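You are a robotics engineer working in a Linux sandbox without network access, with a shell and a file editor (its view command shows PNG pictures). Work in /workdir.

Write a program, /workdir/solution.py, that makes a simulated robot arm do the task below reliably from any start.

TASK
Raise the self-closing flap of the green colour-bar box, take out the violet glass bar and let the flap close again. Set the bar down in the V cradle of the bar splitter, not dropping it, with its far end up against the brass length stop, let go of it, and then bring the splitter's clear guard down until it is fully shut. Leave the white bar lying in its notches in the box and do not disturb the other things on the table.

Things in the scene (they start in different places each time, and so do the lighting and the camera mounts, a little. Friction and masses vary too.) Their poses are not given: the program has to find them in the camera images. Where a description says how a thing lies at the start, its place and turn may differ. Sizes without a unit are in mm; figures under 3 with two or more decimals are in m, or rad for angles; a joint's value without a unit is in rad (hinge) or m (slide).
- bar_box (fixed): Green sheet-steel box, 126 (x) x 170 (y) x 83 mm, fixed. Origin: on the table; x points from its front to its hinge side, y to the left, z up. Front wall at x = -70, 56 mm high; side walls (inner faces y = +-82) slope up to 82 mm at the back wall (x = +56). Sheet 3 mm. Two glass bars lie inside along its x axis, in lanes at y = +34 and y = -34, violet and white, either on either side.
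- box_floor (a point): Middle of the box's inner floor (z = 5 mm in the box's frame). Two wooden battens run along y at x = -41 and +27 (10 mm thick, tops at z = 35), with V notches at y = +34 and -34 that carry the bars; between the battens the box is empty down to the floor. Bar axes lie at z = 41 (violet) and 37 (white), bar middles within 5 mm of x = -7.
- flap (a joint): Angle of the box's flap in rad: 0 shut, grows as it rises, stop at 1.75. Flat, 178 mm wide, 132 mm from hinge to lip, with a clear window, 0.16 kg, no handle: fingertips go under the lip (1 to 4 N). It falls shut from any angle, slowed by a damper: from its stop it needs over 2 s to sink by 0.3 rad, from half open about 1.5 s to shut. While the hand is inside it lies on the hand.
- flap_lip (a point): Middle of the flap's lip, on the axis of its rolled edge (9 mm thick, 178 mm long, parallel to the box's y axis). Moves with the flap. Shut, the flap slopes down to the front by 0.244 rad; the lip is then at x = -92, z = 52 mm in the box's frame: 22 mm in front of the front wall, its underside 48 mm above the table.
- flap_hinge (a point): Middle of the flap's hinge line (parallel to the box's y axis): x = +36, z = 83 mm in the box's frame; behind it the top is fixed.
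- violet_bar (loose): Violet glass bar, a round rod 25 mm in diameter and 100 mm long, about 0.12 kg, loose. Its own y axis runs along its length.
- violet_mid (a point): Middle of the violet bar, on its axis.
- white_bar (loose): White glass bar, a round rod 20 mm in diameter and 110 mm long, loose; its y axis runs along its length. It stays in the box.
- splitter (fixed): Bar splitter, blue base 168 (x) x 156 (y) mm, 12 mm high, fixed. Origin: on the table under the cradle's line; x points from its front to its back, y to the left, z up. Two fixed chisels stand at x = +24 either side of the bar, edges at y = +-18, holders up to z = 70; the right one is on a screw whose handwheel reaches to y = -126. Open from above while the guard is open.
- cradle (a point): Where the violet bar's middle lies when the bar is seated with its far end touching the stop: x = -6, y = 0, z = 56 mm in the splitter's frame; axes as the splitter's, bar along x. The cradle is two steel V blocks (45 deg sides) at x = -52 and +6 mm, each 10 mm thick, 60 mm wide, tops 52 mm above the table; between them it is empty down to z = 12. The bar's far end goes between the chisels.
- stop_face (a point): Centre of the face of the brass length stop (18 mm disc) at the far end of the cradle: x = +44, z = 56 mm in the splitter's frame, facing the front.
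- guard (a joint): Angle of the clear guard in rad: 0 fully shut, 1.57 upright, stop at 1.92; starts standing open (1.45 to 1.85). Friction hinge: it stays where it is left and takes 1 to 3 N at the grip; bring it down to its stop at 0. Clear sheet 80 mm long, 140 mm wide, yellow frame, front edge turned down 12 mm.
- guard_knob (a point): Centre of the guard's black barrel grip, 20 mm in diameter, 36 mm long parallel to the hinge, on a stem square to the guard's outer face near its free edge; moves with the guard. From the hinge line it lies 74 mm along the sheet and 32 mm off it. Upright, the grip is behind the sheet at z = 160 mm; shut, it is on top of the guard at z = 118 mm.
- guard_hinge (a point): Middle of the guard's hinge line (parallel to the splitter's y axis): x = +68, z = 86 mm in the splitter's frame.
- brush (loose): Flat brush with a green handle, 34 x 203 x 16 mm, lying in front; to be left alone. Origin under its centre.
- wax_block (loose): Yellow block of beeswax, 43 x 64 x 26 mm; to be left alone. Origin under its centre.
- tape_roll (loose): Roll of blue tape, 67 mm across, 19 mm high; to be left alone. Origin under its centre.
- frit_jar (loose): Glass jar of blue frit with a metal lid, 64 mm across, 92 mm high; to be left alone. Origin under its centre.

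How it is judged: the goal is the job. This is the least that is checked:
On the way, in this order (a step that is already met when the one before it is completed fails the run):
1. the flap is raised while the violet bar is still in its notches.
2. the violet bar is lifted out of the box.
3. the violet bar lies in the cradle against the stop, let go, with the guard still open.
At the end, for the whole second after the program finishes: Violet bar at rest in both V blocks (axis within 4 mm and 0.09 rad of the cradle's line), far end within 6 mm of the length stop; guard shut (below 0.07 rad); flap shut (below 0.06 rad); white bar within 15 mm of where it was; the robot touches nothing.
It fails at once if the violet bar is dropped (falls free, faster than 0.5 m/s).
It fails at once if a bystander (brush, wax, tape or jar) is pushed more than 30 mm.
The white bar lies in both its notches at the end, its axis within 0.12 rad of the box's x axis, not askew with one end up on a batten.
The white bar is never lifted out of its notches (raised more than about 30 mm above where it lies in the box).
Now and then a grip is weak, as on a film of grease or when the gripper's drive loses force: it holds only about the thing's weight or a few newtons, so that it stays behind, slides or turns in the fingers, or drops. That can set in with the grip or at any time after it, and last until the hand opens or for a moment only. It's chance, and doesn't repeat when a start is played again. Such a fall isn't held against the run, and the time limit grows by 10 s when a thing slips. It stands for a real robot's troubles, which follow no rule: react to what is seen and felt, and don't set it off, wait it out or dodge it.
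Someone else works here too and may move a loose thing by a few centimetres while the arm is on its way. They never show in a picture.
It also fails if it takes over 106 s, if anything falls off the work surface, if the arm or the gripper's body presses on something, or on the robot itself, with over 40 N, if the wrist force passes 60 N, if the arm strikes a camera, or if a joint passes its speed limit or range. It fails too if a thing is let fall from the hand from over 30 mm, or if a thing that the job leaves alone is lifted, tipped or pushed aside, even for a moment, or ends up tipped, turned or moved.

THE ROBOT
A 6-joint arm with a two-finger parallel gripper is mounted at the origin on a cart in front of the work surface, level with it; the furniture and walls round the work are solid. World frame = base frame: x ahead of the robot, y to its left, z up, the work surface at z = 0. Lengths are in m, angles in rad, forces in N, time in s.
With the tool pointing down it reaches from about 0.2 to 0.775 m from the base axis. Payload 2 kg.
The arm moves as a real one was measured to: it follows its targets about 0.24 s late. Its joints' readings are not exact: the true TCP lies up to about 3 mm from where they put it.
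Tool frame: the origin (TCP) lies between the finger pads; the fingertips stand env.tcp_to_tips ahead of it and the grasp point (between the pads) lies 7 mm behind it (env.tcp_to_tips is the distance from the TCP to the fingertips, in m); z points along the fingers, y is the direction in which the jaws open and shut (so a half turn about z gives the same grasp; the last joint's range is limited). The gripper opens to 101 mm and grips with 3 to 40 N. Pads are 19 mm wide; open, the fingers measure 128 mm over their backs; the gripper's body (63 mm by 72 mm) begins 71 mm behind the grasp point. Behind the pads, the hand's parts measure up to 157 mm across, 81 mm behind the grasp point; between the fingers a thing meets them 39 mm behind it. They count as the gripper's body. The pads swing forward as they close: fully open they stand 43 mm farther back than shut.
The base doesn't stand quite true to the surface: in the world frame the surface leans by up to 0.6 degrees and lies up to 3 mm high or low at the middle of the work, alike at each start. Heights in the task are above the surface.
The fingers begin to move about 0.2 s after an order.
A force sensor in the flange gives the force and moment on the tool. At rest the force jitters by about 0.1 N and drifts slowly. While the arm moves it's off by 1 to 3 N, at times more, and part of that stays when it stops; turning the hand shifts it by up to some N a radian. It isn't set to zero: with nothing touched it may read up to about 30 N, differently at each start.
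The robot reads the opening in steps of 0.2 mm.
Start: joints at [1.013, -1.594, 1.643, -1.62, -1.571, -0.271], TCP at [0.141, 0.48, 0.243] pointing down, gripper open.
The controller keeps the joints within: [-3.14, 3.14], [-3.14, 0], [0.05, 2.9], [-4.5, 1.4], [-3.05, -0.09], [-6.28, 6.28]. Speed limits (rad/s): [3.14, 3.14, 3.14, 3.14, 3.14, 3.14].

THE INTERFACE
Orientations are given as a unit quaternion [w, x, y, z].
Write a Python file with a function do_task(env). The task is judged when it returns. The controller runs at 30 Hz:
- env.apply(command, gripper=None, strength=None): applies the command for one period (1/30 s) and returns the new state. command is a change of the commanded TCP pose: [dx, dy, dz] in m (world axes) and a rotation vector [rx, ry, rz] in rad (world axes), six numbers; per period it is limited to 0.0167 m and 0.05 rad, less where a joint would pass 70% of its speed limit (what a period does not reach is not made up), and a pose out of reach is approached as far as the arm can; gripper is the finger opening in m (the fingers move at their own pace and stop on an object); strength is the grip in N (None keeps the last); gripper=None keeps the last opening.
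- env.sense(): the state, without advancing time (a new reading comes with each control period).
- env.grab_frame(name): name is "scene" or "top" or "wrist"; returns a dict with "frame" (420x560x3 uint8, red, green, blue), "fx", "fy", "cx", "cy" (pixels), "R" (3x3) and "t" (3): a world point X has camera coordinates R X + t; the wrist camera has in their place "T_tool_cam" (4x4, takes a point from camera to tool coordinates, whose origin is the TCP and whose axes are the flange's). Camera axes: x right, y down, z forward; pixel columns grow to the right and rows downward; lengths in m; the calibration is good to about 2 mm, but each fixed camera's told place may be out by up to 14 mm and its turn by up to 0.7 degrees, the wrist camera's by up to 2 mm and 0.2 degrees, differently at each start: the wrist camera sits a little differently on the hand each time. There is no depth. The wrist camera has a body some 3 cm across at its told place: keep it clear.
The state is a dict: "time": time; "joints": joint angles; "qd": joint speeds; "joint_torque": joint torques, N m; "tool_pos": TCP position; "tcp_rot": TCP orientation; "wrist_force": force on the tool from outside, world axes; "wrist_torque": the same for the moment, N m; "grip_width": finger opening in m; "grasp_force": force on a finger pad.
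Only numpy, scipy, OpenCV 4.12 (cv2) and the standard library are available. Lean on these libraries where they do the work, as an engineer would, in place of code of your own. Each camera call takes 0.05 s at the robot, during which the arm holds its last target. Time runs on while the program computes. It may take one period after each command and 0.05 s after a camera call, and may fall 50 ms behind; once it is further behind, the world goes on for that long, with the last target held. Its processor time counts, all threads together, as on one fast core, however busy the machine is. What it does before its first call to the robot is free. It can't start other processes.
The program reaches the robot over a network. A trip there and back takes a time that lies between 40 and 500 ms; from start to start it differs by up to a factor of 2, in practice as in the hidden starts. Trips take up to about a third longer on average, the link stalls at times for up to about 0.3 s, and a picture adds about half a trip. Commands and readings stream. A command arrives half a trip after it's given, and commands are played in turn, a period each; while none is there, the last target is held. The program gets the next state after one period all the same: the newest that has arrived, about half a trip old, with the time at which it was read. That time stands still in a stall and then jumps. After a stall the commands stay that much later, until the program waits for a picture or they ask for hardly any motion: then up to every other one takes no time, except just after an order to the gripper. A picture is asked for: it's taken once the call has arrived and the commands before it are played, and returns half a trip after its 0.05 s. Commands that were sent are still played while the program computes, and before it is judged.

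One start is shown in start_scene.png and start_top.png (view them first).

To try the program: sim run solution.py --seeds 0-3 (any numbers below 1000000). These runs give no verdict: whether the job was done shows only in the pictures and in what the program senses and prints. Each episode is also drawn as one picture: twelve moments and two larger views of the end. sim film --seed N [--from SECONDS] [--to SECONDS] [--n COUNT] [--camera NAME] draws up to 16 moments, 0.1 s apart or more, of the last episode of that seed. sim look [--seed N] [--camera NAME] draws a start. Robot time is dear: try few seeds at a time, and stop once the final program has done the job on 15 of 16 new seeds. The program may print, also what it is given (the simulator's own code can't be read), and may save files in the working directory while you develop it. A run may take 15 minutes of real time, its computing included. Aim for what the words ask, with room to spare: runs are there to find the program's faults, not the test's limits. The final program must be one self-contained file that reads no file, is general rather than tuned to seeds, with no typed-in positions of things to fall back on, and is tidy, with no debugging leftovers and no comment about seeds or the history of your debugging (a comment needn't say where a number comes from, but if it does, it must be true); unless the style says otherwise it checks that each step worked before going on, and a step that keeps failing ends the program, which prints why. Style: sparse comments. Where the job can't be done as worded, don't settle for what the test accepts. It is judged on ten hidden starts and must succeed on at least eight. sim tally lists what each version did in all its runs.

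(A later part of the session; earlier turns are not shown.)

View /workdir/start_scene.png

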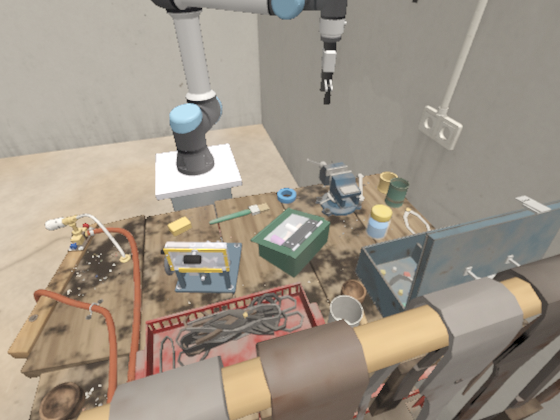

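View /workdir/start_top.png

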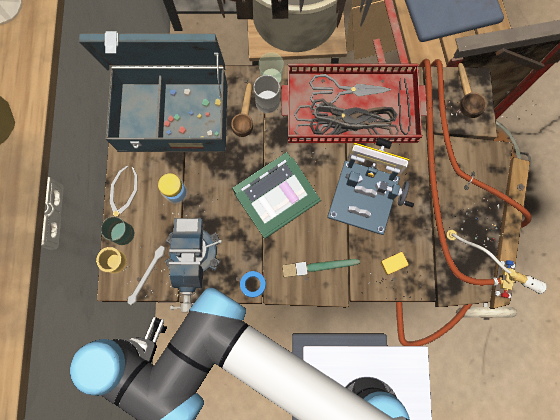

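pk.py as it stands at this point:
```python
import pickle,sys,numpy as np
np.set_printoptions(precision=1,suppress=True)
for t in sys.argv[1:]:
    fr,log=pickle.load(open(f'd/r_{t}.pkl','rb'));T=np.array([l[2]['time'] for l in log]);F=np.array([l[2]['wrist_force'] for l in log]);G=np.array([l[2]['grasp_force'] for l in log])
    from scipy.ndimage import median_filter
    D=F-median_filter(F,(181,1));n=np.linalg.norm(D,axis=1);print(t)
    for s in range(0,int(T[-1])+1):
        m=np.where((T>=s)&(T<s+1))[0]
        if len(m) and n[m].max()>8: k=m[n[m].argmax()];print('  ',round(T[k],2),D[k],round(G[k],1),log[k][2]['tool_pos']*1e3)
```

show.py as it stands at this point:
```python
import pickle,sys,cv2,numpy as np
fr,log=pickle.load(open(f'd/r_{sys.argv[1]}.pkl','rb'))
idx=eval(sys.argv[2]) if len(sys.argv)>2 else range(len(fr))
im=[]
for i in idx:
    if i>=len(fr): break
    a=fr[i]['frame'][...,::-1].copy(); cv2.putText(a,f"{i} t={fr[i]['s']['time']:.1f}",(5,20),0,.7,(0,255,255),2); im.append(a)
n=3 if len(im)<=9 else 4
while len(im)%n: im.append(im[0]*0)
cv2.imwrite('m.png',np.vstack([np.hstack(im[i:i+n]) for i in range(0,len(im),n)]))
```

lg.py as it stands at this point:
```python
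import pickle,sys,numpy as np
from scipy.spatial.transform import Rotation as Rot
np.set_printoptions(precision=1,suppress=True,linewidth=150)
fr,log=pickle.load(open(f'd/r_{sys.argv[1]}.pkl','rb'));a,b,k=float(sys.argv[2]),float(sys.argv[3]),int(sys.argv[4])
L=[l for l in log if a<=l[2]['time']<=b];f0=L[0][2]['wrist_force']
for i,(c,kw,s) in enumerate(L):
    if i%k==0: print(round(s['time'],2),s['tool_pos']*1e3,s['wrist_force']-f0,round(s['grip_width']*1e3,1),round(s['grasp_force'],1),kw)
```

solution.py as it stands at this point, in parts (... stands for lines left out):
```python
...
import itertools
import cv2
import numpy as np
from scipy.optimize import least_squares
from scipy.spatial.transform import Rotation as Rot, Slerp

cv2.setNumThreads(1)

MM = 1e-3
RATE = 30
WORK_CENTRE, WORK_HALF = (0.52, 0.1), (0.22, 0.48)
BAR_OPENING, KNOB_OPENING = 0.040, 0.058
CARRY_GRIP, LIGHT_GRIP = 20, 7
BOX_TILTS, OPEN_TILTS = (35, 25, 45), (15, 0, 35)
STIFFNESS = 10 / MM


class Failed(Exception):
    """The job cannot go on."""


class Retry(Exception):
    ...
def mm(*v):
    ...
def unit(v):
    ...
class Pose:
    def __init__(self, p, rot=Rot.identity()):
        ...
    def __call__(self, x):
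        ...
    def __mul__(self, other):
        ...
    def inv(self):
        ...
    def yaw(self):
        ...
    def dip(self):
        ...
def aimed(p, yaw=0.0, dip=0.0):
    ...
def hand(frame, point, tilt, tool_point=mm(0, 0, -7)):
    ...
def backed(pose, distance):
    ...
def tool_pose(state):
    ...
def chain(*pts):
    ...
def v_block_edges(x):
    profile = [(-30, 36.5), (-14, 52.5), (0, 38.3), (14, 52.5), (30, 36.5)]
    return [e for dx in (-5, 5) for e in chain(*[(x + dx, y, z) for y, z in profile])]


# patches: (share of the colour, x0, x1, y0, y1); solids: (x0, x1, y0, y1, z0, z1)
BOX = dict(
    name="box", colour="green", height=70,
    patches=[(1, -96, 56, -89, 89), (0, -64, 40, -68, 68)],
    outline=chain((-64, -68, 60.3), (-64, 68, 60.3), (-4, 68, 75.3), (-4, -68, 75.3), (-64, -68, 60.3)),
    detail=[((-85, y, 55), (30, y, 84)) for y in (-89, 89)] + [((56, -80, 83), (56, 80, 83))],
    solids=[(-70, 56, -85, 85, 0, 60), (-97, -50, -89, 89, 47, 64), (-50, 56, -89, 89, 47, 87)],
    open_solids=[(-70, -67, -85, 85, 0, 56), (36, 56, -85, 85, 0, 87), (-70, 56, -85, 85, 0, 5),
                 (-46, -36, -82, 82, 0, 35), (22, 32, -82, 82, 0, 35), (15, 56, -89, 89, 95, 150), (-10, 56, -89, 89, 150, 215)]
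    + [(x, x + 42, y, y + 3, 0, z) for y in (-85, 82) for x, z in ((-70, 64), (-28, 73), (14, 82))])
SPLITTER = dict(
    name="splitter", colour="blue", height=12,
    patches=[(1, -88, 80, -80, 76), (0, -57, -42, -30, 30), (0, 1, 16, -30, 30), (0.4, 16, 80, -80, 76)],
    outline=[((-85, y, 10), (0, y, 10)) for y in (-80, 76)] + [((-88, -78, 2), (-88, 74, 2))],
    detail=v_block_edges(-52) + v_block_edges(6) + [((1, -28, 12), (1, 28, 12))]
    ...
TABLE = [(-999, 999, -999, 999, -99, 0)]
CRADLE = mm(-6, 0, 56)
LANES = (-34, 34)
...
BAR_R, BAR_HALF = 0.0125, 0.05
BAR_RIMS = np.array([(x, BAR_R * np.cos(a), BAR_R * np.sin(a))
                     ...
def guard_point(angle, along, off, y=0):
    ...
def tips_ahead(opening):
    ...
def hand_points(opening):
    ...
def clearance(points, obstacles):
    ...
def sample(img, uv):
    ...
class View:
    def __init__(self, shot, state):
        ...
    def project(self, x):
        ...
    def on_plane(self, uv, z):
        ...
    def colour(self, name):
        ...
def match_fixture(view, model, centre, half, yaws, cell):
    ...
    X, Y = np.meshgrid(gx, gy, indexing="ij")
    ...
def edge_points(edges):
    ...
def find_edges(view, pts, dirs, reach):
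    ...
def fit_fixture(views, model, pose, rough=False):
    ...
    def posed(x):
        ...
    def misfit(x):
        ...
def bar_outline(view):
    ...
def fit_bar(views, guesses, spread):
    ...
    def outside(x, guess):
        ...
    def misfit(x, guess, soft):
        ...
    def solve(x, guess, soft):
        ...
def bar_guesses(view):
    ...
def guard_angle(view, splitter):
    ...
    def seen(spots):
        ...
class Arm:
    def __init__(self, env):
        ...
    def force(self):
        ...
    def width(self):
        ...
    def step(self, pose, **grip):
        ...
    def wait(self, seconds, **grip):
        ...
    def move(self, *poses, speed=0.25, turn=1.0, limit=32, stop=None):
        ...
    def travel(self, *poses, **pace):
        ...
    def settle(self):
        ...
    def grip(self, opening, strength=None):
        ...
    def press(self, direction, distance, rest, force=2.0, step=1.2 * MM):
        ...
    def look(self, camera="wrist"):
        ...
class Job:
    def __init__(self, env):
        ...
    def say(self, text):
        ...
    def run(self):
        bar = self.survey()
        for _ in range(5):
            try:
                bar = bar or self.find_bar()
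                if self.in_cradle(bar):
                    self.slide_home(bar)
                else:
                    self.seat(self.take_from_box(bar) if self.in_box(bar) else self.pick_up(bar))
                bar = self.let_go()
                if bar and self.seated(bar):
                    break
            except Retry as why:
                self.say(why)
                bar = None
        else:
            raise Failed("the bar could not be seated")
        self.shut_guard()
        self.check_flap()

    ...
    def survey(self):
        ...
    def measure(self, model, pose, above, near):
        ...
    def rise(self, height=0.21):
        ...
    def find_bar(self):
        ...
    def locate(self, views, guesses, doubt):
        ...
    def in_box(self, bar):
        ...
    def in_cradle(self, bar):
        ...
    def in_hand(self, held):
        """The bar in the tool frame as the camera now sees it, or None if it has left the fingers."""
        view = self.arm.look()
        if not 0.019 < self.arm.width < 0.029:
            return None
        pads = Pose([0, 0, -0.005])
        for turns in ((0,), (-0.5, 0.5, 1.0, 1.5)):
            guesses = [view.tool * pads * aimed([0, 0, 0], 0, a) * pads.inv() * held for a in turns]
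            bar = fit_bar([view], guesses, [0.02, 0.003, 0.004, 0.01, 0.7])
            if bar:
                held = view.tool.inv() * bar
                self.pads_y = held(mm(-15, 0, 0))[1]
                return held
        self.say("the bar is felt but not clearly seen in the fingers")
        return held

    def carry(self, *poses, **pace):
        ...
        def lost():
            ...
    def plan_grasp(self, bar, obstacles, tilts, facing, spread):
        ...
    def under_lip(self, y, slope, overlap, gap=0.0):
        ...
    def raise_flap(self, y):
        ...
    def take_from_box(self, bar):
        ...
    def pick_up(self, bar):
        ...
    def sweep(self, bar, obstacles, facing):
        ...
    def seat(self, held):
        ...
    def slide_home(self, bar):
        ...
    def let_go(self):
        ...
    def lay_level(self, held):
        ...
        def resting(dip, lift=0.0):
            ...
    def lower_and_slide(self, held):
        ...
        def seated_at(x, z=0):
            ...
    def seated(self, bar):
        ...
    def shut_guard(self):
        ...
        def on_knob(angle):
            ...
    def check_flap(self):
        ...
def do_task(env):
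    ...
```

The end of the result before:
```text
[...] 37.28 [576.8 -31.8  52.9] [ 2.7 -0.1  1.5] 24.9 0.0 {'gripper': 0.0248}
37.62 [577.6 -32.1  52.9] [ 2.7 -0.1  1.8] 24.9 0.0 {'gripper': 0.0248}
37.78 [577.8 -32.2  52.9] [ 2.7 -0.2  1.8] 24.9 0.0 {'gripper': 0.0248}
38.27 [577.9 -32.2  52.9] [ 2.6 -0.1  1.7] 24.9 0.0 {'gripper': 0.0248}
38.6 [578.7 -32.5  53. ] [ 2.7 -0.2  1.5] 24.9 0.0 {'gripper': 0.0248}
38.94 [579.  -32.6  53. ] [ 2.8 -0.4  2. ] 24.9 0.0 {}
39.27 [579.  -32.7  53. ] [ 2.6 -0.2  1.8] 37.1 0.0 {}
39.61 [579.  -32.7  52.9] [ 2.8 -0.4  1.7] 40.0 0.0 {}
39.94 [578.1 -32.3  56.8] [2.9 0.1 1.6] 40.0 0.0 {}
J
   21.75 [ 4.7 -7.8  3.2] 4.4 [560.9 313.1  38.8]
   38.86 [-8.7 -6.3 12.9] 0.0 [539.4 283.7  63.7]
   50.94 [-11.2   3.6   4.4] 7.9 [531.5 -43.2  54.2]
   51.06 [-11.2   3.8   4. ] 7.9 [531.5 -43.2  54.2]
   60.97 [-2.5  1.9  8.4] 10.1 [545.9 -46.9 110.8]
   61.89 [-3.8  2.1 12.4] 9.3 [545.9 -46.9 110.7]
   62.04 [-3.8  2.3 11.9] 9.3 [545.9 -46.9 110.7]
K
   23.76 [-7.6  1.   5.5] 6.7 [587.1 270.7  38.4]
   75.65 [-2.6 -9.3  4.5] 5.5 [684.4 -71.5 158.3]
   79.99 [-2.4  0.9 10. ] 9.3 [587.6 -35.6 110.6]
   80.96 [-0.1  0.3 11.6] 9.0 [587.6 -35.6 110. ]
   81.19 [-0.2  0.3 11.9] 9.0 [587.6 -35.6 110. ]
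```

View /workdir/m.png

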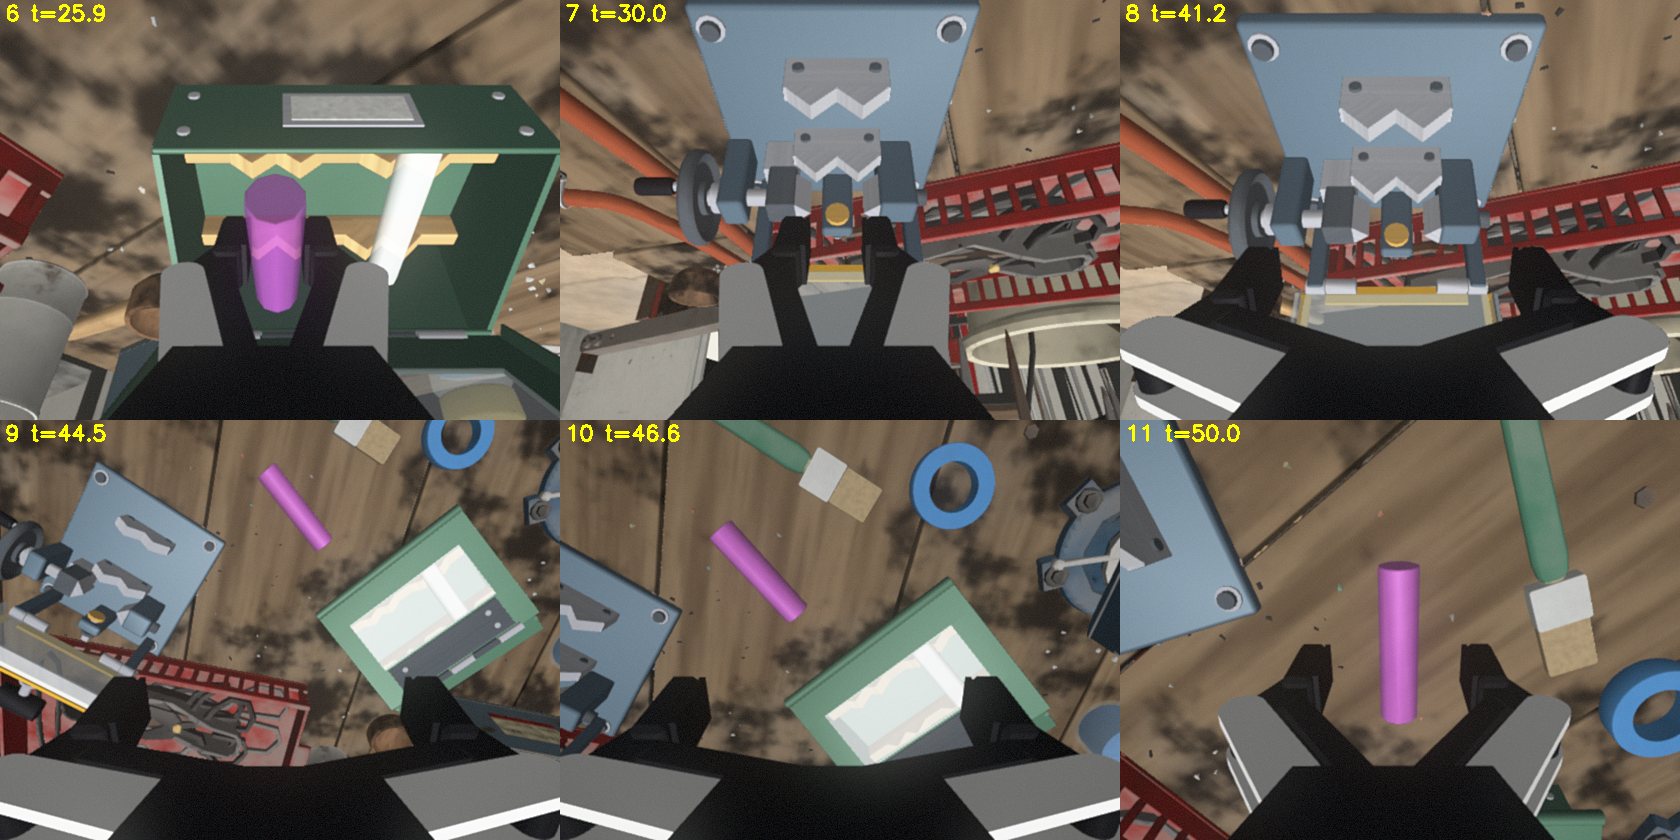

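```bash
cd /workdir; python3 - <<'E'
exec(open('ed.py').read())
rep("        if not 0.019 < self.arm.width < 0.029:","        if self.arm.width < 0.019 or bar_outline(view) is None:")
rep("        for _ in range(5):\n            try:","        for _ in range(6):\n            try:")
save()
E
(cat solution.py rec.py inj.py; cat <<'E'
NAME='L'; MODE=(0.030,3.1,0.5)
_pg=Job.plan_grasp; _n=[0]
def pg(self,bar,ob,tilts,*a):
    if tilts==OPEN_TILTS and not _n[0]: _n[0]=1; return None
    return _pg(self,bar,ob,tilts,*a)
Job.plan_grasp=pg
_ap=_Inj.apply; _g=[None]
def ap(s,c,**k):
    if k.get('gripper')==0.02 and _g[0] is None: _g[0]=s.n
    if _g[0] is not None and s.n==_g[0]+45: print('INJECT guard'); return _Rec.apply(s,c,gripper=0.045) if not s.__setattr__('n',s.n+1) else None
    if _g[0] is not None and s.n==_g[0]+62: s.n+=1; return _Rec.apply(s,c,gripper=0.02)
    return _ap(s,c,**k)
_Inj.apply=ap
E
) > dev.py; sim run dev.py --seeds 43; python3 pk.py L; python3 show.py L "range(7,23)"; sed -n '/^class Job/,$p' solution.py
```

View /workdir/m.png

```text
seed 43: ran (82.55 s, 0.92 s of it while the program computed)
  peaks (forces smoothed over 0.04 s; joint_speed as a share of its limit): {'wrist_N': 8.16, 'joint_speed': 0.48}
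  printed:
    8.4 s: splitter at [566 -43   1] mm, turned -0.390, 94% of edges matched
    13.9 s: box at [569 289   0] mm, turned 0.855, 95% of edges matched
    19.7 s: flap raised
    25.6 s: bar out of the box
    INJECT (0.03, 3.1, 0.5) 26.1 [0.47644005 0.12897664 0.10239736]
    27.2 s: the bar has dropped
    31.9 s: bar found at [487  77  13] mm, dip -0.01
    36.9 s: felt a knock, backing off
    37.7 s: pushed the bar clear
    43.5 s: bar found at [486  81  13] mm, dip -0.01
    62.2 s: set down with 1.3 N, pushed to the stop with 7.1 N
    64.8 s: bar lies -0.8 mm from the stop, 0.1 mm aside, turned -0.002, dip 0.017
    67.2 s: guard at 1.750 rad
    INJECT guard
    75.3 s: guard pressed home with 0.5 N
    78.4 s: guard at 0.010 rad
    81.1 s: flap shut, job done
seed 43 drawn, picture: /workdir/pics/film_28_43.png
1 run
L
   22.72 [-0.1 -6.6  6.6] 19.4 [582.1 251.5  37.8]
   37.2 [ 1.  -4.2  6.9] 3.4 [492.6  60.7  27.2]
   49.09 [-3.5 -0.5 11.6] 18.4 [470.4  72.9  10.3]
   62.54 [-6.7  2.   4.4] 9.0 [543.4 -35.4  54.2]
class Job:
    def __init__(self, env):
        self.arm = Arm(env)
        self.pads_y = 0.0  # where the camera sees the middle of the jaws, along the tool's y

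    def say(self, text):
        print(f"{self.arm.state['time']:.1f} s: {text}")

    def run(self):
        bar = self.survey()
        for _ in range(6):
            try:
                bar = bar or self.find_bar()
                if self.in_cradle(bar):
                    self.slide_home(bar)
                else:
                    self.seat(self.take_from_box(bar) if self.in_box(bar) else self.pick_up(bar))
                bar = self.let_go()
                if bar and self.seated(bar):
                    break
            except Retry as why:
                self.say(why)
                bar = None
        else:
            raise Failed("the bar could not be seated")
        self.shut_guard()
        self.check_flap()

    # ---- finding things

    def survey(self):
        """Measure both fixtures and return the violet bar's place, its lane seen through the flap's window."""
        arm = self.arm
        top = arm.look("top")
        yaws = np.radians(np.arange(-60, 81, 5))
        box, splitter = [match_fixture(top, m, WORK_CENTRE, WORK_HALF, yaws, 0.005) for m in (BOX, SPLITTER)]
        arm.travel(hand(box, mm(-100, 0, 260), 0))
        self.splitter, _ = self.measure(SPLITTER, splitter, mm(10, 0, 250), mm(-55, 0, 130))
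        arm.travel(hand(self.splitter, mm(-90, 0, 210), 20))
        self.box, views = self.measure(BOX, box, mm(-15, 0, 200), mm(-85, 0, 125))
        lanes = self.box(np.array([[mm(x, y, 41) for x in range(-35, -10, 2)] for y in LANES]))
        r, g, b = np.mean([sample(v.rgb, v.project(lanes)).mean(1) for v in views], 0).T
        violet = np.minimum(r, b) - g
        if np.ptp(violet) < 6:
            raise Failed("cannot tell the violet bar from the white one")
        self.white_lane, self.bar_views = LANES[violet.argmin()], views
        self.table = Pose((self.box.p + self.splitter.p) / 2, Rot.concatenate([self.box.rot, self.splitter.rot]).mean())
        return self.box * Pose(mm(-7, LANES[violet.argmax()], 41))

    def measure(self, model, pose, above, near):
        self.arm.travel(hand(pose, above, 0))
        views = [self.arm.look()]
        pose = match_fixture(views[0], model, pose.p, (0.045, 0.045), pose.yaw + np.radians(np.arange(-10, 11, 2.5)), 0.0025)
        pose, _ = fit_fixture(views, model, pose, rough=True)
        self.arm.travel(hand(pose, near, 33), speed=0.17)
        views.append(self.arm.look())
        pose, share = max((fit_fixture(views, model, Pose(mm(0, 0, z)) * pose) for z in range(-6, 7, 3)), key=lambda f: f[1])
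        if share < 0.65:
            raise Failed(f"the {model['name']} does not match its pictures")
        self.say(f"{model['name']} at {np.round(pose.p / MM).astype(int)} mm, turned {pose.yaw:.3f}, {share:.0%} of edges matched")
        return pose, views

    def rise(self, height=0.21):
        target = self.arm.target
        self.arm.travel(Pose([*target.p[:2], max(height, target.p[2])], target.rot))

    def find_bar(self):
        """Search from above, then measure the bar from a second, nearer viewpoint."""
        arm = self.arm
        self.rise()
        arm.wait(0, gripper=0.1)
        bench = aimed(self.table.p, np.arctan2(self.table.p[1], self.table.p[0]))
        for x, y in ((-50, 0), (-40, 170), (-200, 0), (-70, -220), (40, 0)):
            arm.travel(hand(bench, mm(x, y, 290), 0))
            views = [arm.look()]
            if bar_outline(views[0]) is not None:
                break
        else:
            raise Failed("the violet bar is nowhere to be seen")
        spot = bar_guesses(views[0])[0].p * [1, 1, 0]
        for side in (70, -70):
            arm.travel(hand(aimed(spot, bench.yaw), mm(0, side, 195), 0))
            views = [views[-1], arm.look()]
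            if bar_outline(views[-1]) is not None:
                bar = self.locate(views, bar_guesses(views[-1]), [0.05, 0.05, 0.03, 0.5, 0.5])
                if bar:
                    self.say(f"bar found at {np.round(bar.p / MM).astype(int)} mm, dip {bar.dip:.2f}")
                    self.bar_views = views
                    return bar
        raise Retry("cannot make out how the bar lies")

    def locate(self, views, guesses, doubt):
        """Fit the bar; if it lies on the table, in the notches or in the cradle, fit it again at that height."""
        bar = fit_bar(views, guesses, doubt)
        if not bar:
            return None
        for frame, z, lanes in ((self.table, BAR_R, ()), (self.box, 0.041, mm(*LANES)), (self.splitter, CRADLE[2], [0])):
            local = frame.inv() * bar
            x, y, seen = local.p
            in_lane = any(abs(y - lane) < 4 * MM for lane in lanes) and abs(local.yaw) < 0.06 and abs(x) < 0.04
            if abs(seen - z) < 6 * MM and abs(local.dip) < 0.1 and (in_lane or frame is self.table):
                level = frame * aimed([x, y, z], local.yaw)
                return fit_bar(views, [level], [0.01, 0.003, 1e-4, 0.05, 1e-3]) or level
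        return bar

    def in_box(self, bar):
        x, y, z = self.box.inv()(bar.p) / MM
        return -72 < x < 56 and abs(y) < 82 and z < 80 + 0.25 * x

    def in_cradle(self, bar):
        local = self.splitter.inv() * bar
        x, y, z = (local.p - CRADLE) / MM
        return x > -40 and np.hypot(y, z) < 3 and np.hypot(local.yaw, local.dip) < 0.06

    def in_hand(self, held):
        """The bar in the tool frame as the camera now sees it, or None if it has left the fingers."""
        view = self.arm.look()
        if self.arm.width < 0.019 or bar_outline(view) is None:
            return None
        pads = Pose([0, 0, -0.005])
        for turns in ((0,), (-0.5, 0.5, 1.0, 1.5)):
            guesses = [view.tool * pads * aimed([0, 0, 0], 0, a) * pads.inv() * held for a in turns]
            bar = fit_bar([view], guesses, [0.02, 0.003, 0.004, 0.01, 0.7])
            if bar:
                held = view.tool.inv() * bar
                self.pads_y = held(mm(-15, 0, 0))[1]
                return held
        self.say("the bar is felt but not clearly seen in the fingers")
        return held

    def carry(self, *poses, **pace):
        """Move with the bar, stopping if the fingers fall shut."""
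        def lost():
            return self.arm.width < 0.018

        self.arm.move(*poses, stop=lost, **pace)
        if lost():
            raise Retry("the bar has dropped")

    # ---- taking the bar

    def plan_grasp(self, bar, obstacles, tilts, facing, spread):
        """The tool pose and opening that take the bar with most room, near the spot that suits the cradle."""
        best, plan = -np.inf, None
        shapes = {w: np.vstack([hand_points(2 * BAR_R)] + [hand_points(w) - mm(0, 0, d) for d in (0, 20, 40)])
                  for w in (BAR_OPENING, 0.033)}
        for axis in (aimed(bar.p, bar.yaw, bar.dip), aimed(bar.p, bar.yaw + np.pi, -bar.dip)):
            for tilt, along, depth, opening in itertools.product(tilts, (-17, -14.5, -12, -21, -25, -6, 0), (11.5, 9), shapes):
                cost = (0.3 * abs(along + 17) + 3 * (along > -12) + 0.6 * (11.5 - depth) + 0.04 * abs(tilt - tilts[0])
                        + (opening < BAR_OPENING) + 1 - np.cos(axis.yaw - facing))
                lean = tilt - np.degrees(axis.dip)
                if 5 - cost < best or not -15 < lean < 52 or np.cos(axis.yaw - facing) < np.cos(spread):
                    continue
                tool = hand(axis, mm(along, 0, 0), tilt, [0, self.pads_y, tips_ahead(2 * BAR_R) - depth * MM])
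                room = clearance(tool(shapes[opening]), obstacles) / MM
                if room > 1 and min(room, 5) - cost > best:
                    best, plan = min(room, 5) - cost, (tool, opening, axis)
        return plan

    def under_lip(self, y, slope, overlap, gap=0.0):
        """Fingers reaching `overlap` mm under the lip of the flap, which stands `slope` degrees above level."""
        tilt = np.interp(slope, [0, 77], [45, 35])
        a, b = np.radians([tilt, slope])
        lip = mm(36 - 131.7 * np.cos(b), y, 83 + 131.7 * np.sin(b))
        corner = lip + overlap * mm(np.sin(a), 0, -np.cos(a)) - (4.5 + gap) * mm(np.cos(a), 0, np.sin(a))
        return hand(self.box, corner, tilt, [-0.012, 0, tips_ahead(BAR_OPENING)])

    def raise_flap(self, y):
        """Lift the flap almost to its stop and return a picture taken while it is held there."""
        arm = self.arm
        arm.wait(0, gripper=BAR_OPENING)
        for _ in range(2):
            arm.travel(hand(self.box, mm(-140, y, 120), 40), self.under_lip(y, -14, -15, 4.0), speed=0.18)
            arm.travel(self.under_lip(y, -14, 26, 4.0), speed=0.08)
            arm.wait(0.25)
            # Drawing the fingers outwards as they start to lift keeps the lip from wedging on them.
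            arc = [self.under_lip(y, s, np.interp(s, [-5, 25, 40, 65], [18.5, 14, 14, 19])) for s in np.linspace(-5, 76, 16)]
            arm.travel(*arc, speed=0.1)
            view = arm.look()
            rim = np.array([mm(13, y + dy, z) for dy in (-10, -5, 0, 5, 10) for z in (194, 198, 202)])
            if sample(view.colour("green"), view.project(self.box(rim))).mean() > 0.4:
                self.say("flap raised")
                return view
        raise Failed("the flap does not come up")

    def take_from_box(self, bar):
        """Raise the flap, dive in before it sinks and draw the bar out, near end first."""
        arm, box = self.arm, self.box
        local = box.inv() * bar
        near_end = min(local(mm(-50, 0, 0)), local(mm(50, 0, 0)), key=lambda p: p[0]) / MM
        spots = [np.clip(local.p[1] / MM, -40, 40), 0, 40] if near_end[0] > -70 else [-45 * np.sign(near_end[1])]
        shape, beside = hand_points(BAR_OPENING), [(self.splitter, SPLITTER["solids"])]
        lift_at = max(spots, key=lambda y: min(clearance(self.under_lip(y, -14, 26, 4.0)(shape), beside), 0.015))
        view = self.raise_flap(lift_at)
        doubt = [0.01, 0.003, 0.002, 0.05, 0.05]
        bar = self.locate(self.bar_views + [view], [bar], doubt) or self.locate([view], [bar], np.multiply(doubt, 2))
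        white = (-67, 53, self.white_lane - 10, self.white_lane + 10, 27, 47)
        obstacles = [(box, BOX["open_solids"] + [white])]
        plan = bar and self.plan_grasp(bar, obstacles, BOX_TILTS, box.yaw, 0.7)
        if not plan:
            arm.travel(hand(box, mm(-150, lift_at, 200), 35))
            raise Retry("no way to grasp the bar in the box")
        grasp, opening, bar = plan
        arm.wait(0, gripper=opening, strength=CARRY_GRIP)
        way = [Pose(box.R @ mm(-8, 0, 88)) * grasp]
        for _ in range(3):
            held, local = grasp.inv() * bar, box.inv() * bar
            x, y, z = local.p / MM
            y = np.clip(y, -38, 38)
            x, z = min(x, -5) - 3, max(67, z + 10, 64 - 0.2 * x)
            lifted, clear, out = [box * aimed(p, 0, 0.2) * held.inv()
                                  for p in (mm(x, y, z), mm(x - 49, y, z + 13), mm(-168, y, 103))]
            low = Pose(mm(0, 0, 7)) * grasp
            arm.move(*way, Pose(box.R @ mm(-4, 0, 20)) * grasp, speed=0.18)
            if not arm.move(grasp, speed=0.08, limit=15):
                break
            arm.settle()
            arm.grip(0.01)
            arm.move(low, lifted, speed=0.07, turn=0.5)
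            now = self.in_hand(held)
            if now and np.linalg.norm((held.inv() * now)(mm(50, 0, 0)) - mm(50, 0, 0)) < 8 * MM:
                arm.move(clear, out)
                self.say("bar out of the box")
                return now
            self.say("the bar slipped while being lifted")
            if now:
                arm.move(low, grasp, speed=0.06, turn=0.5, limit=15)
                arm.settle()
            arm.grip(opening)
            arm.move(lifted, speed=0.08)
            bar = self.locate([arm.look()], [bar], doubt)
            plan = bar and self.plan_grasp(bar, obstacles, BOX_TILTS, box.yaw, 0.7)
            if not plan:
                break
            (grasp, opening, bar), way = plan, []
            arm.wait(0, gripper=opening)
        arm.travel(Pose(mm(0, 0, 12)) * lifted, out, speed=0.15)
        raise Retry("could not get the bar out of the box")

    def pick_up(self, bar):
        """Take the bar from wherever it lies in the open."""
        arm = self.arm
        obstacles = [(self.box, BOX["solids"]), (self.splitter, SPLITTER["solids"]), (self.table, TABLE)]
        facing = (np.arctan2(self.table.p[1], self.table.p[0]) + self.splitter.yaw) / 2
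        plan = self.plan_grasp(bar, obstacles, OPEN_TILTS, facing, 2.5)
        if not plan:
            self.sweep(bar, obstacles, facing)
            raise Retry("pushed the bar clear")
        grasp, opening, bar = plan
        above = backed(grasp, 0.055)
        arm.wait(0, gripper=0.06, strength=CARRY_GRIP)
        arm.travel(Pose([*above.p[:2], max(above.p[2], arm.target.p[2])], above.rot))
        arm.travel(above, speed=0.2)
        now = fit_bar([arm.look()], [bar], [0.01, 0.01, 0.0005, 0.2, 0.01])
        plan = now and np.linalg.norm(now.p - bar.p) < 0.015 and self.plan_grasp(now, obstacles, OPEN_TILTS, bar.yaw, 0.5)
        if not plan:
            raise Retry("the bar has moved")
        grasp, opening, bar = plan
        arm.wait(0, gripper=opening)
        arm.move(backed(grasp, 0.03), backed(grasp, 0.012), speed=0.08, limit=12)
        arm.move(grasp, speed=0.025, limit=6)
        arm.settle()
        held = arm.target.inv() * bar
        arm.grip(0.01)
        low = arm.target
        arm.move(backed(low, 0.015), speed=0.06)
        now = self.in_hand(held)
        if not now or (held.inv() * now).rot.magnitude() > 0.12:
            if now:
                arm.move(low, speed=0.04, limit=10)
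                arm.settle()
            arm.grip(opening)
            arm.travel(backed(low, 0.05), speed=0.1)
            raise Retry("the bar slipped while being picked up")
        arm.travel(backed(low, 0.05), speed=0.15)
        self.rise(0.125)
        return now

    def sweep(self, bar, obstacles, facing):
        """Push a bar that lies against something, with the shut fingers, to where it can be grasped."""
        arm, shape, tip = self.arm, hand_points(0), [0, self.pads_y, tips_ahead(0)]
        skin = bar(np.vstack([BAR_RIMS * [k, 1, 1] for k in np.linspace(0, 1, 13)]))
        for length, quarter in itertools.product((0.025, 0.05), (1, 3, 0, 2)):
            heading = bar.yaw + quarter * np.pi / 2
            way = aimed(bar.p, heading).R[:, 0]
            if min(clearance(skin + way * d + mm(0, 0, 4), obstacles) for d in np.arange(0.006, length + 0.01, 0.006)) < MM:
                continue
            behind = (BAR_R if quarter % 2 else BAR_HALF) + 0.0125
            frame = aimed(bar.p - way * behind, heading + np.pi * (np.cos(heading - facing) < 0))
            strokes = [[Pose(way * d) * hand(frame, mm(0, y, z), 0, tip) for d in np.linspace(0, length + 0.003, 5)]
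                       for y in ((0, -16, 16) if quarter % 2 else (0,)) for z in (-6, 0, 4, 7)]
            stroke = next((s for s in strokes if min(clearance(p(shape), obstacles) for p in s) > 1.5 * MM), None)
            if stroke and self.plan_grasp(Pose(way * length) * bar, obstacles, OPEN_TILTS, facing, 2.5):
                arm.wait(0, gripper=0)
                arm.travel(backed(stroke[0], 0.19 - stroke[0].p[2]), backed(stroke[0], 0.03))
                if arm.move(stroke[0], speed=0.025, limit=6):
                    arm.move(stroke[-1], speed=0.012, limit=5)
                arm.settle()
                return
        raise Failed("the bar lies where the fingers cannot take it")

    # ---- seating the bar

    def seat(self, held):
        """Lay the bar in the cradle and slide it to the stop."""
        arm, splitter = self.arm, self.splitter
        front, above = [splitter * Pose(mm(x, 0, z)) * held.inv() for x, z in ((-95, 122), (-25, 125))]
        self.carry(front, above, speed=0.22)
        held = self.in_hand(held)
        if not held:
            raise Retry("the bar has dropped")
        if (splitter.inv() * arm.target * held).dip > 0.15:
            held = self.lay_level(held)
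        else:
            self.carry(*[splitter * Pose(mm(-12, 0, z)) * held.inv() for z in (95, 74)], speed=0.12)
        self.lower_and_slide(held)

    def slide_home(self, bar):
        """Work a bar that lies short in the cradle up to the stop, in strokes that fit between the V blocks."""
        arm, splitter = self.arm, self.splitter
        gap = CRADLE[0] - splitter.inv()(bar.p)[0]
        start = hand(splitter, mm(-32, 0, 56), 35, [0, self.pads_y, -0.004])
        strokes = max(1, int(np.ceil(gap / 0.014)))
        arm.wait(0, gripper=BAR_OPENING)
        arm.travel(hand(splitter, mm(-45, 0, 110), 35), Pose(mm(0, 0, 20)) * start, speed=0.15)
        for left in reversed(range(strokes)):
            arm.travel(start, speed=0.05)
            arm.settle()
            arm.grip(0.01, LIGHT_GRIP)
            if left:
                arm.move(Pose(splitter.R[:, 0] * gap / strokes) * start, speed=0.03)
                arm.settle()
                arm.grip(BAR_OPENING)
        pushed = arm.press(splitter.R[:, 0], gap / strokes + 1.5 * MM, arm.force, force=3.5)
        self.say(f"slid to the stop with {pushed:.1f} N")

    def let_go(self):
        """Open, draw back and return the bar as it is then seen in the cradle, or None."""
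        arm, splitter = self.arm, self.splitter
        arm.grip(BAR_OPENING)
        arm.travel(Pose(splitter.R @ mm(-4, 0, 20)) * arm.target, hand(splitter, mm(-40, 0, 110), 35), speed=0.12)
        arm.wait(0, gripper=0.1)
        return fit_bar([arm.look()], [splitter * Pose(CRADLE)], [0.02, 0.003, 0.0003, 0.05, 0.01])

    def lay_level(self, held):
        """Swing a bar that has turned in the fingers back to level, using the rear V block as a fulcrum."""
        arm, splitter = self.arm, self.splitter
        self.say("the bar has turned in the fingers")
        pads = mm(0, 0, -5)
        to_far_end = 50 - held.inv()(pads)[0] / MM
        tool = splitter.inv() * arm.target
        axis = (tool * held).R[:, 0]
        dip, side = np.arctan2(-axis[2], axis[0]), tool(held.p)[1] - tool.p[1]

        def resting(dip, lift=0.0):
            overhang = np.interp(dip, [0, 0.8, 1.5], [36, 22, 13])
            up, along = np.array([np.sin(dip), 0, np.cos(dip)]), np.array([np.cos(dip), 0, -np.sin(dip)])
            point = mm(1, 0, 38.3) + (BAR_R * np.hypot(1, np.cos(dip)) + lift) * up - (to_far_end - overhang) * MM * along
            return splitter * Pose(point - [0, side, 0] - tool.R @ pads, tool.rot)

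        shape, solids = hand_points(2 * BAR_R), [(splitter, SPLITTER["solids"])]
        path = list(itertools.takewhile(lambda p: clearance(p(shape), solids) > MM,
                                        [resting(d) for d in np.linspace(dip, 0.04, 12)]))
        if not path:
            raise Failed("the bar has turned too far in the fingers to be laid down")
        first = resting(dip, 3 * MM)
        self.carry(Pose(mm(0, 0, 20)) * first, first, speed=0.07, limit=12)
        arm.wait(0.2, strength=LIGHT_GRIP)
        self.carry(*path, speed=0.04, limit=20)
        held = self.in_hand(held * aimed([0, 0, 0], 0, -dip))
        if not held:
            raise Retry("the bar slid out of the fingers")
        return held

    def lower_and_slide(self, held):
        arm, splitter = self.arm, self.splitter
        shape, solids = hand_points(2 * BAR_R), [(splitter, SPLITTER["solids"])]

        def seated_at(x, z=0):
            return splitter * Pose(CRADLE + mm(x, 0, z)) * held.inv()

        # A bar held off its usual spot is put down short of the stop, to be slid home afterwards.
        fits = [x for x in range(0, -30, -2) if clearance(seated_at(x)(shape), solids) > MM]
        if not fits:
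            for z in range(0, 16, 2):
                if clearance(seated_at(-5, z)(shape), solids) > MM:
                    break
            arm.move(seated_at(-5, z), speed=0.03, limit=6)
            arm.settle()
            return
        start = max(fits[0] - 4, fits[-1])
        self.carry(seated_at(start, 3), speed=0.04, limit=12)
        arm.wait(0, strength=LIGHT_GRIP)
        arm.settle()
        up, ahead = splitter.R[:, 2], splitter.R[:, 0]
        felt = arm.press(-up, 2.5 * MM, arm.force)
        arm.move(Pose(up * max(felt - 1, 0) / STIFFNESS) * arm.target)
        if fits[0] == 0:
            arm.settle()
            pushed = arm.press(ahead, (0.5 - start) * MM, arm.force, force=3.5)
            self.say(f"set down with {felt:.1f} N, pushed to the stop with {pushed:.1f} N")

    def seated(self, bar):
        local = self.splitter.inv() * bar
        x, y, _ = (local.p - CRADLE) / MM
        self.say(f"bar lies {-x:.1f} mm from the stop, {y:.1f} mm aside, turned {local.yaw:.3f}, dip {local.dip:.3f}")
        return x > -1.5 and self.in_cradle(bar)

    # ---- closing up

    def shut_guard(self):
        """Hold the grip lightly by its ends, so that it can turn in the fingers, and swing it down."""
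        arm, splitter = self.arm, self.splitter

        def on_knob(angle):
            return hand(splitter, guard_point(angle, 74, 32), 15, [0, self.pads_y, -0.007])

        arm.travel(hand(splitter, mm(-30, 0, 205), 20))
        for attempt in range(5):
            arm.wait(0, gripper=0.1)
            for y in (0, 40, -40):
                arm.travel(hand(splitter, mm(55, y, 220), 15))
                if (angle := guard_angle(arm.look(), splitter)) is not None:
                    break
            else:
                raise Failed("cannot see the guard")
            self.say(f"guard at {angle:.3f} rad")
            if angle < 0.03:
                return
            if attempt == 4:
                raise Failed("the guard will not shut")
            arm.wait(0, gripper=KNOB_OPENING)
            arm.travel(backed(on_knob(angle), 0.04), speed=0.15)
            if arm.move(on_knob(angle), speed=0.07, limit=12):
                arm.settle()
                arm.grip(0.02, LIGHT_GRIP)
                rest, swing = arm.force, [on_knob(a) for a in np.linspace(angle, 0.02, 20)]
                if arm.move(*swing, speed=0.08, limit=22, stop=lambda: arm.width < 0.03):
                    felt = arm.press(unit(on_knob(-0.01).p - on_knob(0).p), 5 * MM, rest=rest, force=5, step=2 * MM)
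                    self.say(f"guard pressed home with {felt:.1f} N")
                arm.grip(KNOB_OPENING)
            arm.travel(backed(arm.target, 0.06), speed=0.15)

    def check_flap(self):
        self.arm.travel(hand(self.box, mm(-40, 0, 220), 10))
        pose, share = fit_fixture([self.arm.look()], BOX, self.box)
        if share < 0.6 or np.linalg.norm(pose.p - self.box.p) > 5 * MM:
            raise Failed("the flap does not look shut")
        self.say("flap shut, job done")


def do_task(env):
    try:
        Job(env).run()
    except Failed as why:
        print(f"stopped: {why}")
```

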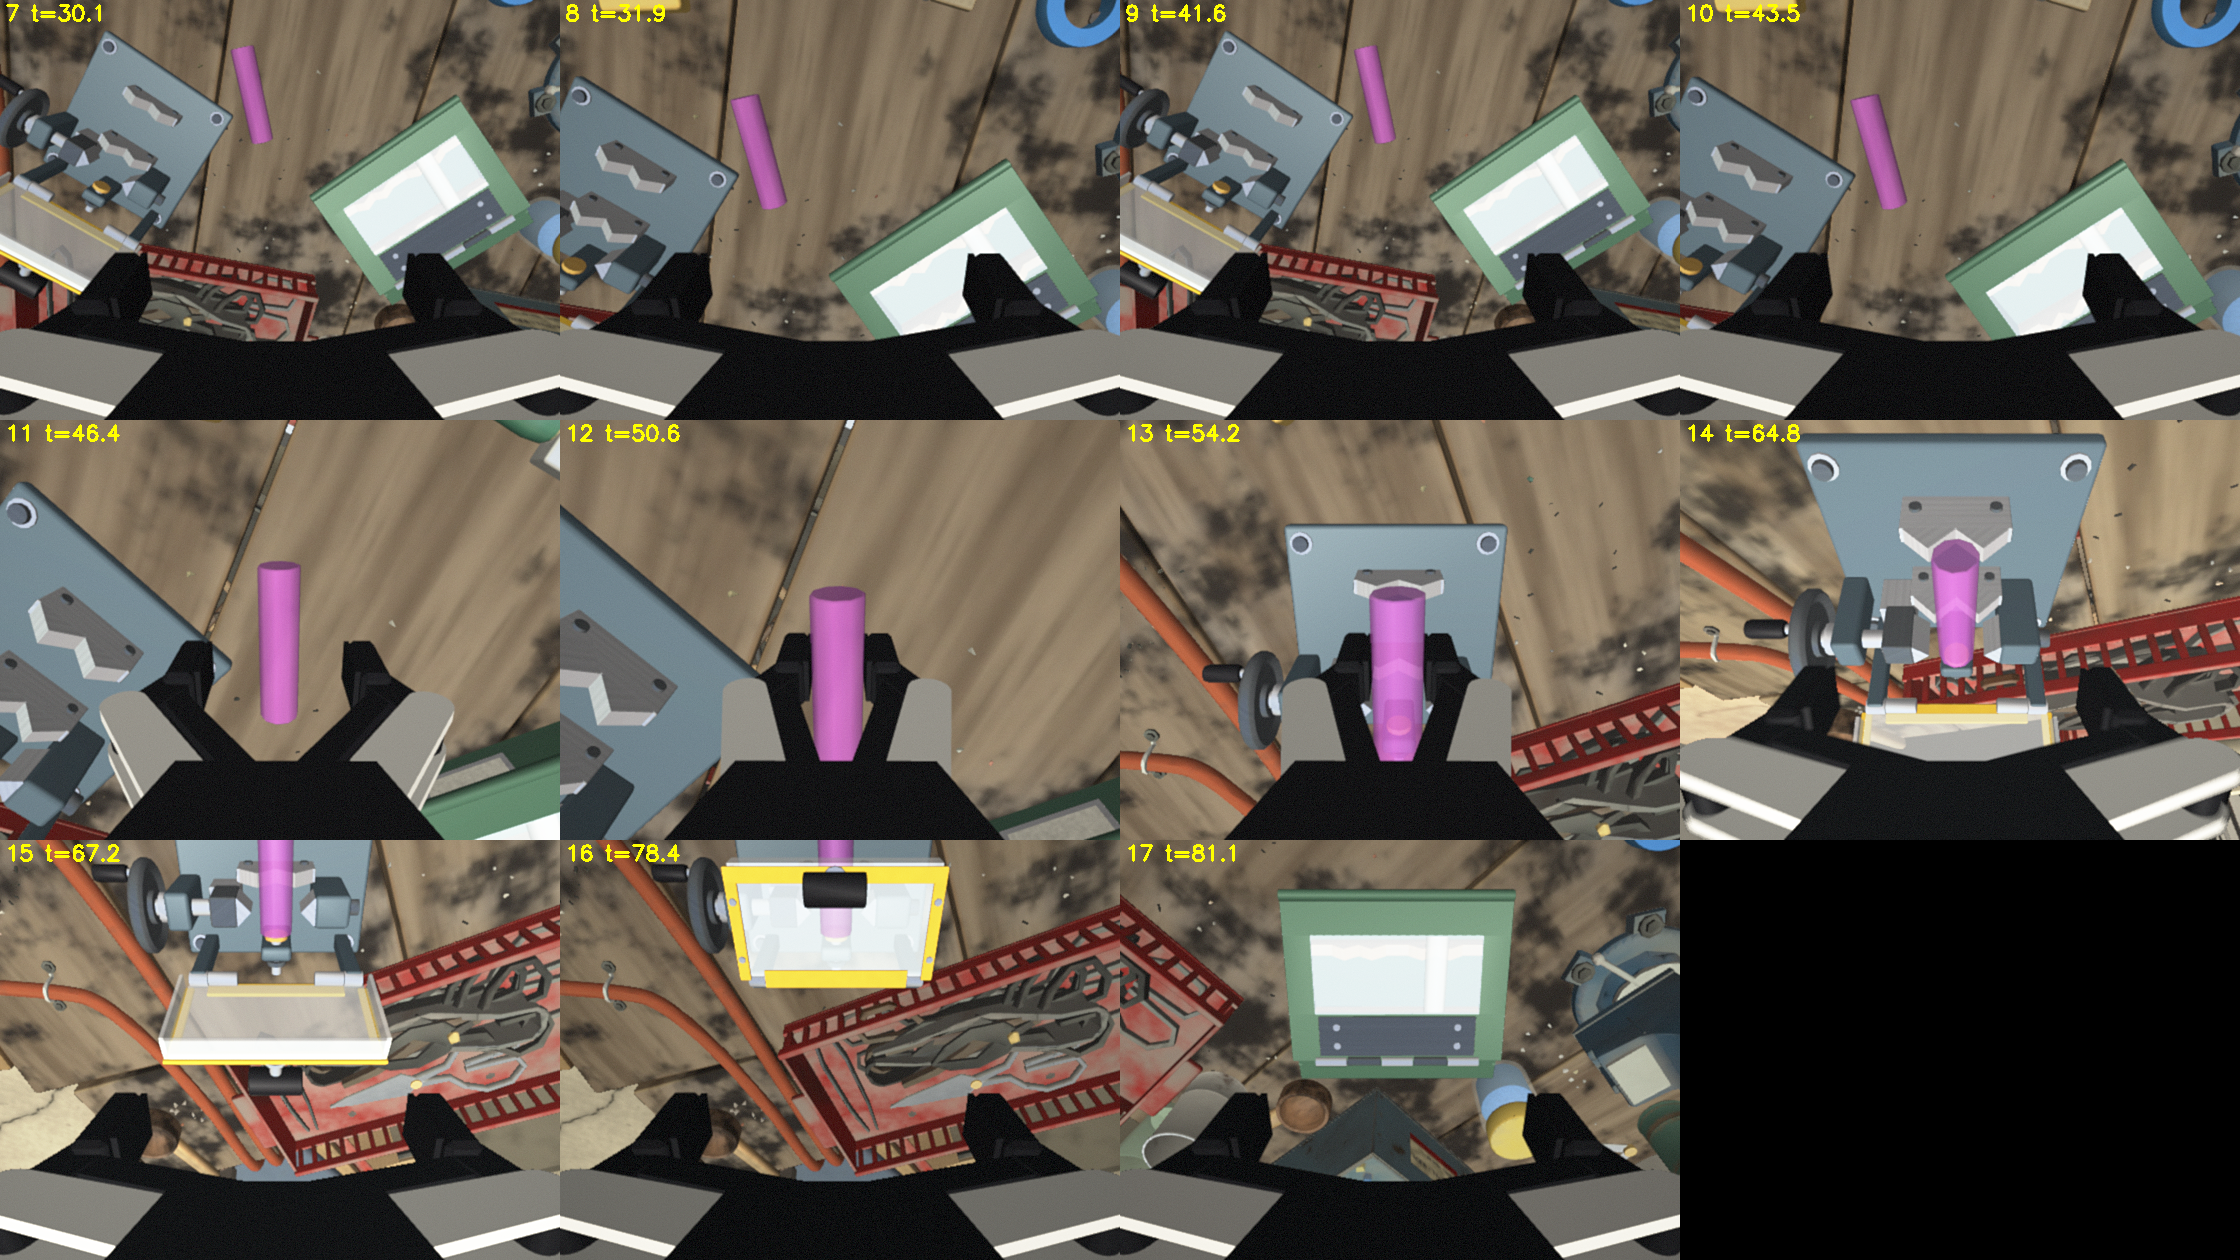

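```bash
cd /workdir; python3 - <<'E'
exec(open('ed.py').read())
rep('''            strokes = [[Pose(way * d) * hand(frame, mm(0, y, z), 0, tip) for d in np.linspace(0, length + 0.003, 5)]
                       for y in ((0, -16, 16) if quarter % 2 else (0,)) for z in (-6, 0, 4, 7)]
''','''            # A fingertip that meets the bar above its axis has to rise as it pushes, or it wedges the bar.
            strokes = [[Pose(way * u * (length + 0.003)) * hand(frame, mm(0, y, z + rise * u ** 0.8), 0, tip)
                        for u in np.linspace(0, 1, 6)]
                       for y in ((0, -16, 16) if quarter % 2 else (0,))
                       for z, rise in ((-6, 0), (-1, 2), (2, 9), (4, 8))]
''')
rep("arm.move(stroke[-1], speed=0.012, limit=5)","arm.move(*stroke, speed=0.012, limit=8)")
rep('''            if min(clearance(skin + way * d + mm(0, 0, 4), obstacles) for d in np.arange(0.006, length + 0.01, 0.006)) < MM:
''','''            passed = [skin + way * d + mm(0, 0, 4) for d in np.arange(0.006, length + 0.01, 0.006)]
            if clearance(np.vstack(passed), obstacles) < MM:
''')
rep('''                arm.move(clear, out)
''','''                if not arm.move(clear, out):
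                    arm.travel(Pose(mm(0, 0, 12)) * arm.target, out, speed=0.05)
''')
rep('''            for z in range(0, 16, 2):
                if clearance(seated_at(-5, z)(shape), solids) > MM:
                    break
''','''            z = next((z for z in range(0, 14, 2) if clearance(seated_at(-5, z)(shape), solids) > MM), 14)
''')
rep('''    def lower_and_slide(self, held):
''','''    def lower_and_slide(self, held):
        """Feel for the V blocks and then for the stop, with a grip light enough to give way."""
''')
rep("WORK_CENTRE, WORK_HALF = (0.52, 0.1), (0.22, 0.48)","SEARCH_CENTRE, SEARCH_HALF = (0.52, 0.1), (0.22, 0.48)")
rep("m, WORK_CENTRE, WORK_HALF,","m, SEARCH_CENTRE, SEARCH_HALF,")
rep("(22, 32, -82, 82, 0, 35), (15,","(22, 32, -82, 82, 0, 35),\n                 (15,")
rep('''        pose = match_fixture(views[0], model, pose.p, (0.045, 0.045), pose.yaw + np.radians(np.arange(-10, 11, 2.5)), 0.0025)
''','''        yaws = pose.yaw + np.radians(np.arange(-10, 11, 2.5))
        pose = match_fixture(views[0], model, pose.p, (0.045, 0.045), yaws, 0.0025)
''')
rep('''        pose, share = max((fit_fixture(views, model, Pose(mm(0, 0, z)) * pose) for z in range(-6, 7, 3)), key=lambda f: f[1])
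''','''        fits = [fit_fixture(views, model, Pose(mm(0, 0, z)) * pose) for z in range(-6, 7, 3)]
        pose, share = max(fits, key=lambda f: f[1])
''')
rep(''', turned {pose.yaw:.3f}, {share:.0%} of edges matched")''',''', turned {pose.yaw:.3f} rad")''')
rep('''        self.table = Pose((self.box.p + self.splitter.p) / 2, Rot.concatenate([self.box.rot, self.splitter.rot]).mean())
''','''        lie = Rot.concatenate([self.box.rot, self.splitter.rot]).mean()
        self.table = Pose((self.box.p + self.splitter.p) / 2, lie)
''')
rep('''        for frame, z, lanes in ((self.table, BAR_R, ()), (self.box, 0.041, mm(*LANES)), (self.splitter, CRADLE[2], [0])):
''','''        rests = (self.table, BAR_R, []), (self.box, 0.041, mm(*LANES)), (self.splitter, CRADLE[2], [0])
        for frame, z, lanes in rests:
''')
rep("itertools.product(tilts, (-17, -14.5, -12, -21, -25, -6, 0), (11.5, 9), shapes)","itertools.product(tilts, GRASP_SPOTS, (11.5, 9), shapes)")
rep("BOX_TILTS, OPEN_TILTS = (35, 25, 45), (15, 0, 35)\n","BOX_TILTS, OPEN_TILTS = (35, 25, 45), (15, 0, 35)\nGRASP_SPOTS = (-17, -14.5, -12, -21, -25, -6, 0)  # mm from the bar's middle; the first fits between the V blocks best\n")
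rep('''            arc = [self.under_lip(y, s, np.interp(s, [-5, 25, 40, 65], [18.5, 14, 14, 19])) for s in np.linspace(-5, 76, 16)]
''','''            arc = [self.under_lip(y, s, np.interp(s, [-5, 25, 40, 65], [18.5, 14, 14, 19]))
                   for s in np.linspace(-5, 76, 16)]
''')
rep('''        plan = now and np.linalg.norm(now.p - bar.p) < 0.015 and self.plan_grasp(now, obstacles, OPEN_TILTS, bar.yaw, 0.5)
''','''        still = now and np.linalg.norm(now.p - bar.p) < 0.015
        plan = still and self.plan_grasp(now, obstacles, OPEN_TILTS, bar.yaw, 0.5)
''')
rep('''            point = mm(1, 0, 38.3) + (BAR_R * np.hypot(1, np.cos(dip)) + lift) * up - (to_far_end - overhang) * MM * along
''','''            in_notch = mm(1, 0, 38.3) + (BAR_R * np.hypot(1, np.cos(dip)) + lift) * up
            point = in_notch - (to_far_end - overhang) * MM * along
''')
rep("self.under_lip(y, -14, 26, 4.0)","self.under_lip(y, -14, 26, 4)",2);rep("-15, 4.0)","-15, 4)")
save()
E
sed -i 's/WORK_/SEARCH_/g' t6.py; awk 'length>120{print FILENAME": "FNR": "length}' solution.py; wc -l solution.py
(cat solution.py rec.py inj.py; cat <<'E'
NAME='L'; MODE=(0.030,3.1,0.5)
_pg=Job.plan_grasp; _n=[0]
def pg(self,bar,ob,tilts,*a):
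    if tilts==OPEN_TILTS and not _n[0]: _n[0]=1; return None
    return _pg(self,bar,ob,tilts,*a)
Job.plan_grasp=pg
E
) > dev.py; sim run dev.py --seeds 43; python3 lg.py L 35.5 40 10
```

```text
905 solution.py
seed 43: ran (83.88 s, 0.92 s of it while the program computed)
  peaks (forces smoothed over 0.04 s; joint_speed as a share of its limit): {'wrist_N': 13.75, 'joint_speed': 0.49}
  printed:
    8.4 s: splitter at [566 -43   1] mm, turned -0.390 rad
    13.9 s: box at [569 289   0] mm, turned 0.855 rad
    19.7 s: flap raised
    25.7 s: bar out of the box
    INJECT (0.03, 3.1, 0.5) 26.1667 [0.47677958 0.12992112 0.10226045]
    27.2 s: the bar has dropped
    32.0 s: bar found at [487  82  13] mm, dip -0.01
    37.7 s: felt a knock, backing off
    38.5 s: pushed the bar clear
    44.2 s: bar found at [484  87  13] mm, dip -0.01
    64.0 s: set down with -0.1 N, pushed to the stop with 9.9 N
    66.6 s: bar lies -0.6 mm from the stop, -0.1 mm aside, turned -0.003, dip 0.015
    69.0 s: guard at 1.750 rad
    76.6 s: guard pressed home with 9.2 N
    79.7 s: guard at 0.000 rad
    82.4 s: flap shut, job done
seed 43 drawn, picture: /workdir/pics/film_29_43.png
1 run
35.52 [496.1  58.5  43.6] [0. 0. 0.] -0.0 0.0 {}
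35.86 [496.1  58.5  35.3] [-0.8 -0.6 -0.1] -0.0 0.0 {}
36.19 [496.1  58.5  27.4] [-0.4 -0.4  0.8] -0.0 0.0 {}
36.52 [496.   58.7  24.9] [-0.5 -0.2 -0. ] -0.0 0.0 {}
36.86 [494.8  61.2  25.9] [-0.9 -0.8  0.4] -0.0 0.1 {}
37.2 [493.4  64.3  27.6] [-0.5 -3.   3.3] 0.0 1.6 {}
37.52 [492.   67.4  29. ] [-0.5 -3.9  5.5] 0.0 2.9 {}
37.87 [490.5  70.8  30.4] [-0.8 -5.   7.9] 0.0 4.2 {}
38.18 [489.7  72.7  31.2] [-0.8 -3.8  8.9] 0.0 4.4 {}
38.52 [491.5  68.9  29.8] [-0.3 -1.6  2.4] -0.0 1.2 {}
38.86 [491.8  68.3  29.7] [-0.2 -1.1  1.4] -0.0 0.8 {}
39.2 [491.9  68.3  56.6] [-0.6 -0.5 -1.2] -0.0 0.0 {}
39.52 [492.9  68.2 122.5] [-0.4 -0.8  0.5] -0.0 0.0 {}
39.86 [492.7  68.3 181. ] [-0.5  0.5 -0.6] -0.0 0.0 {}
```

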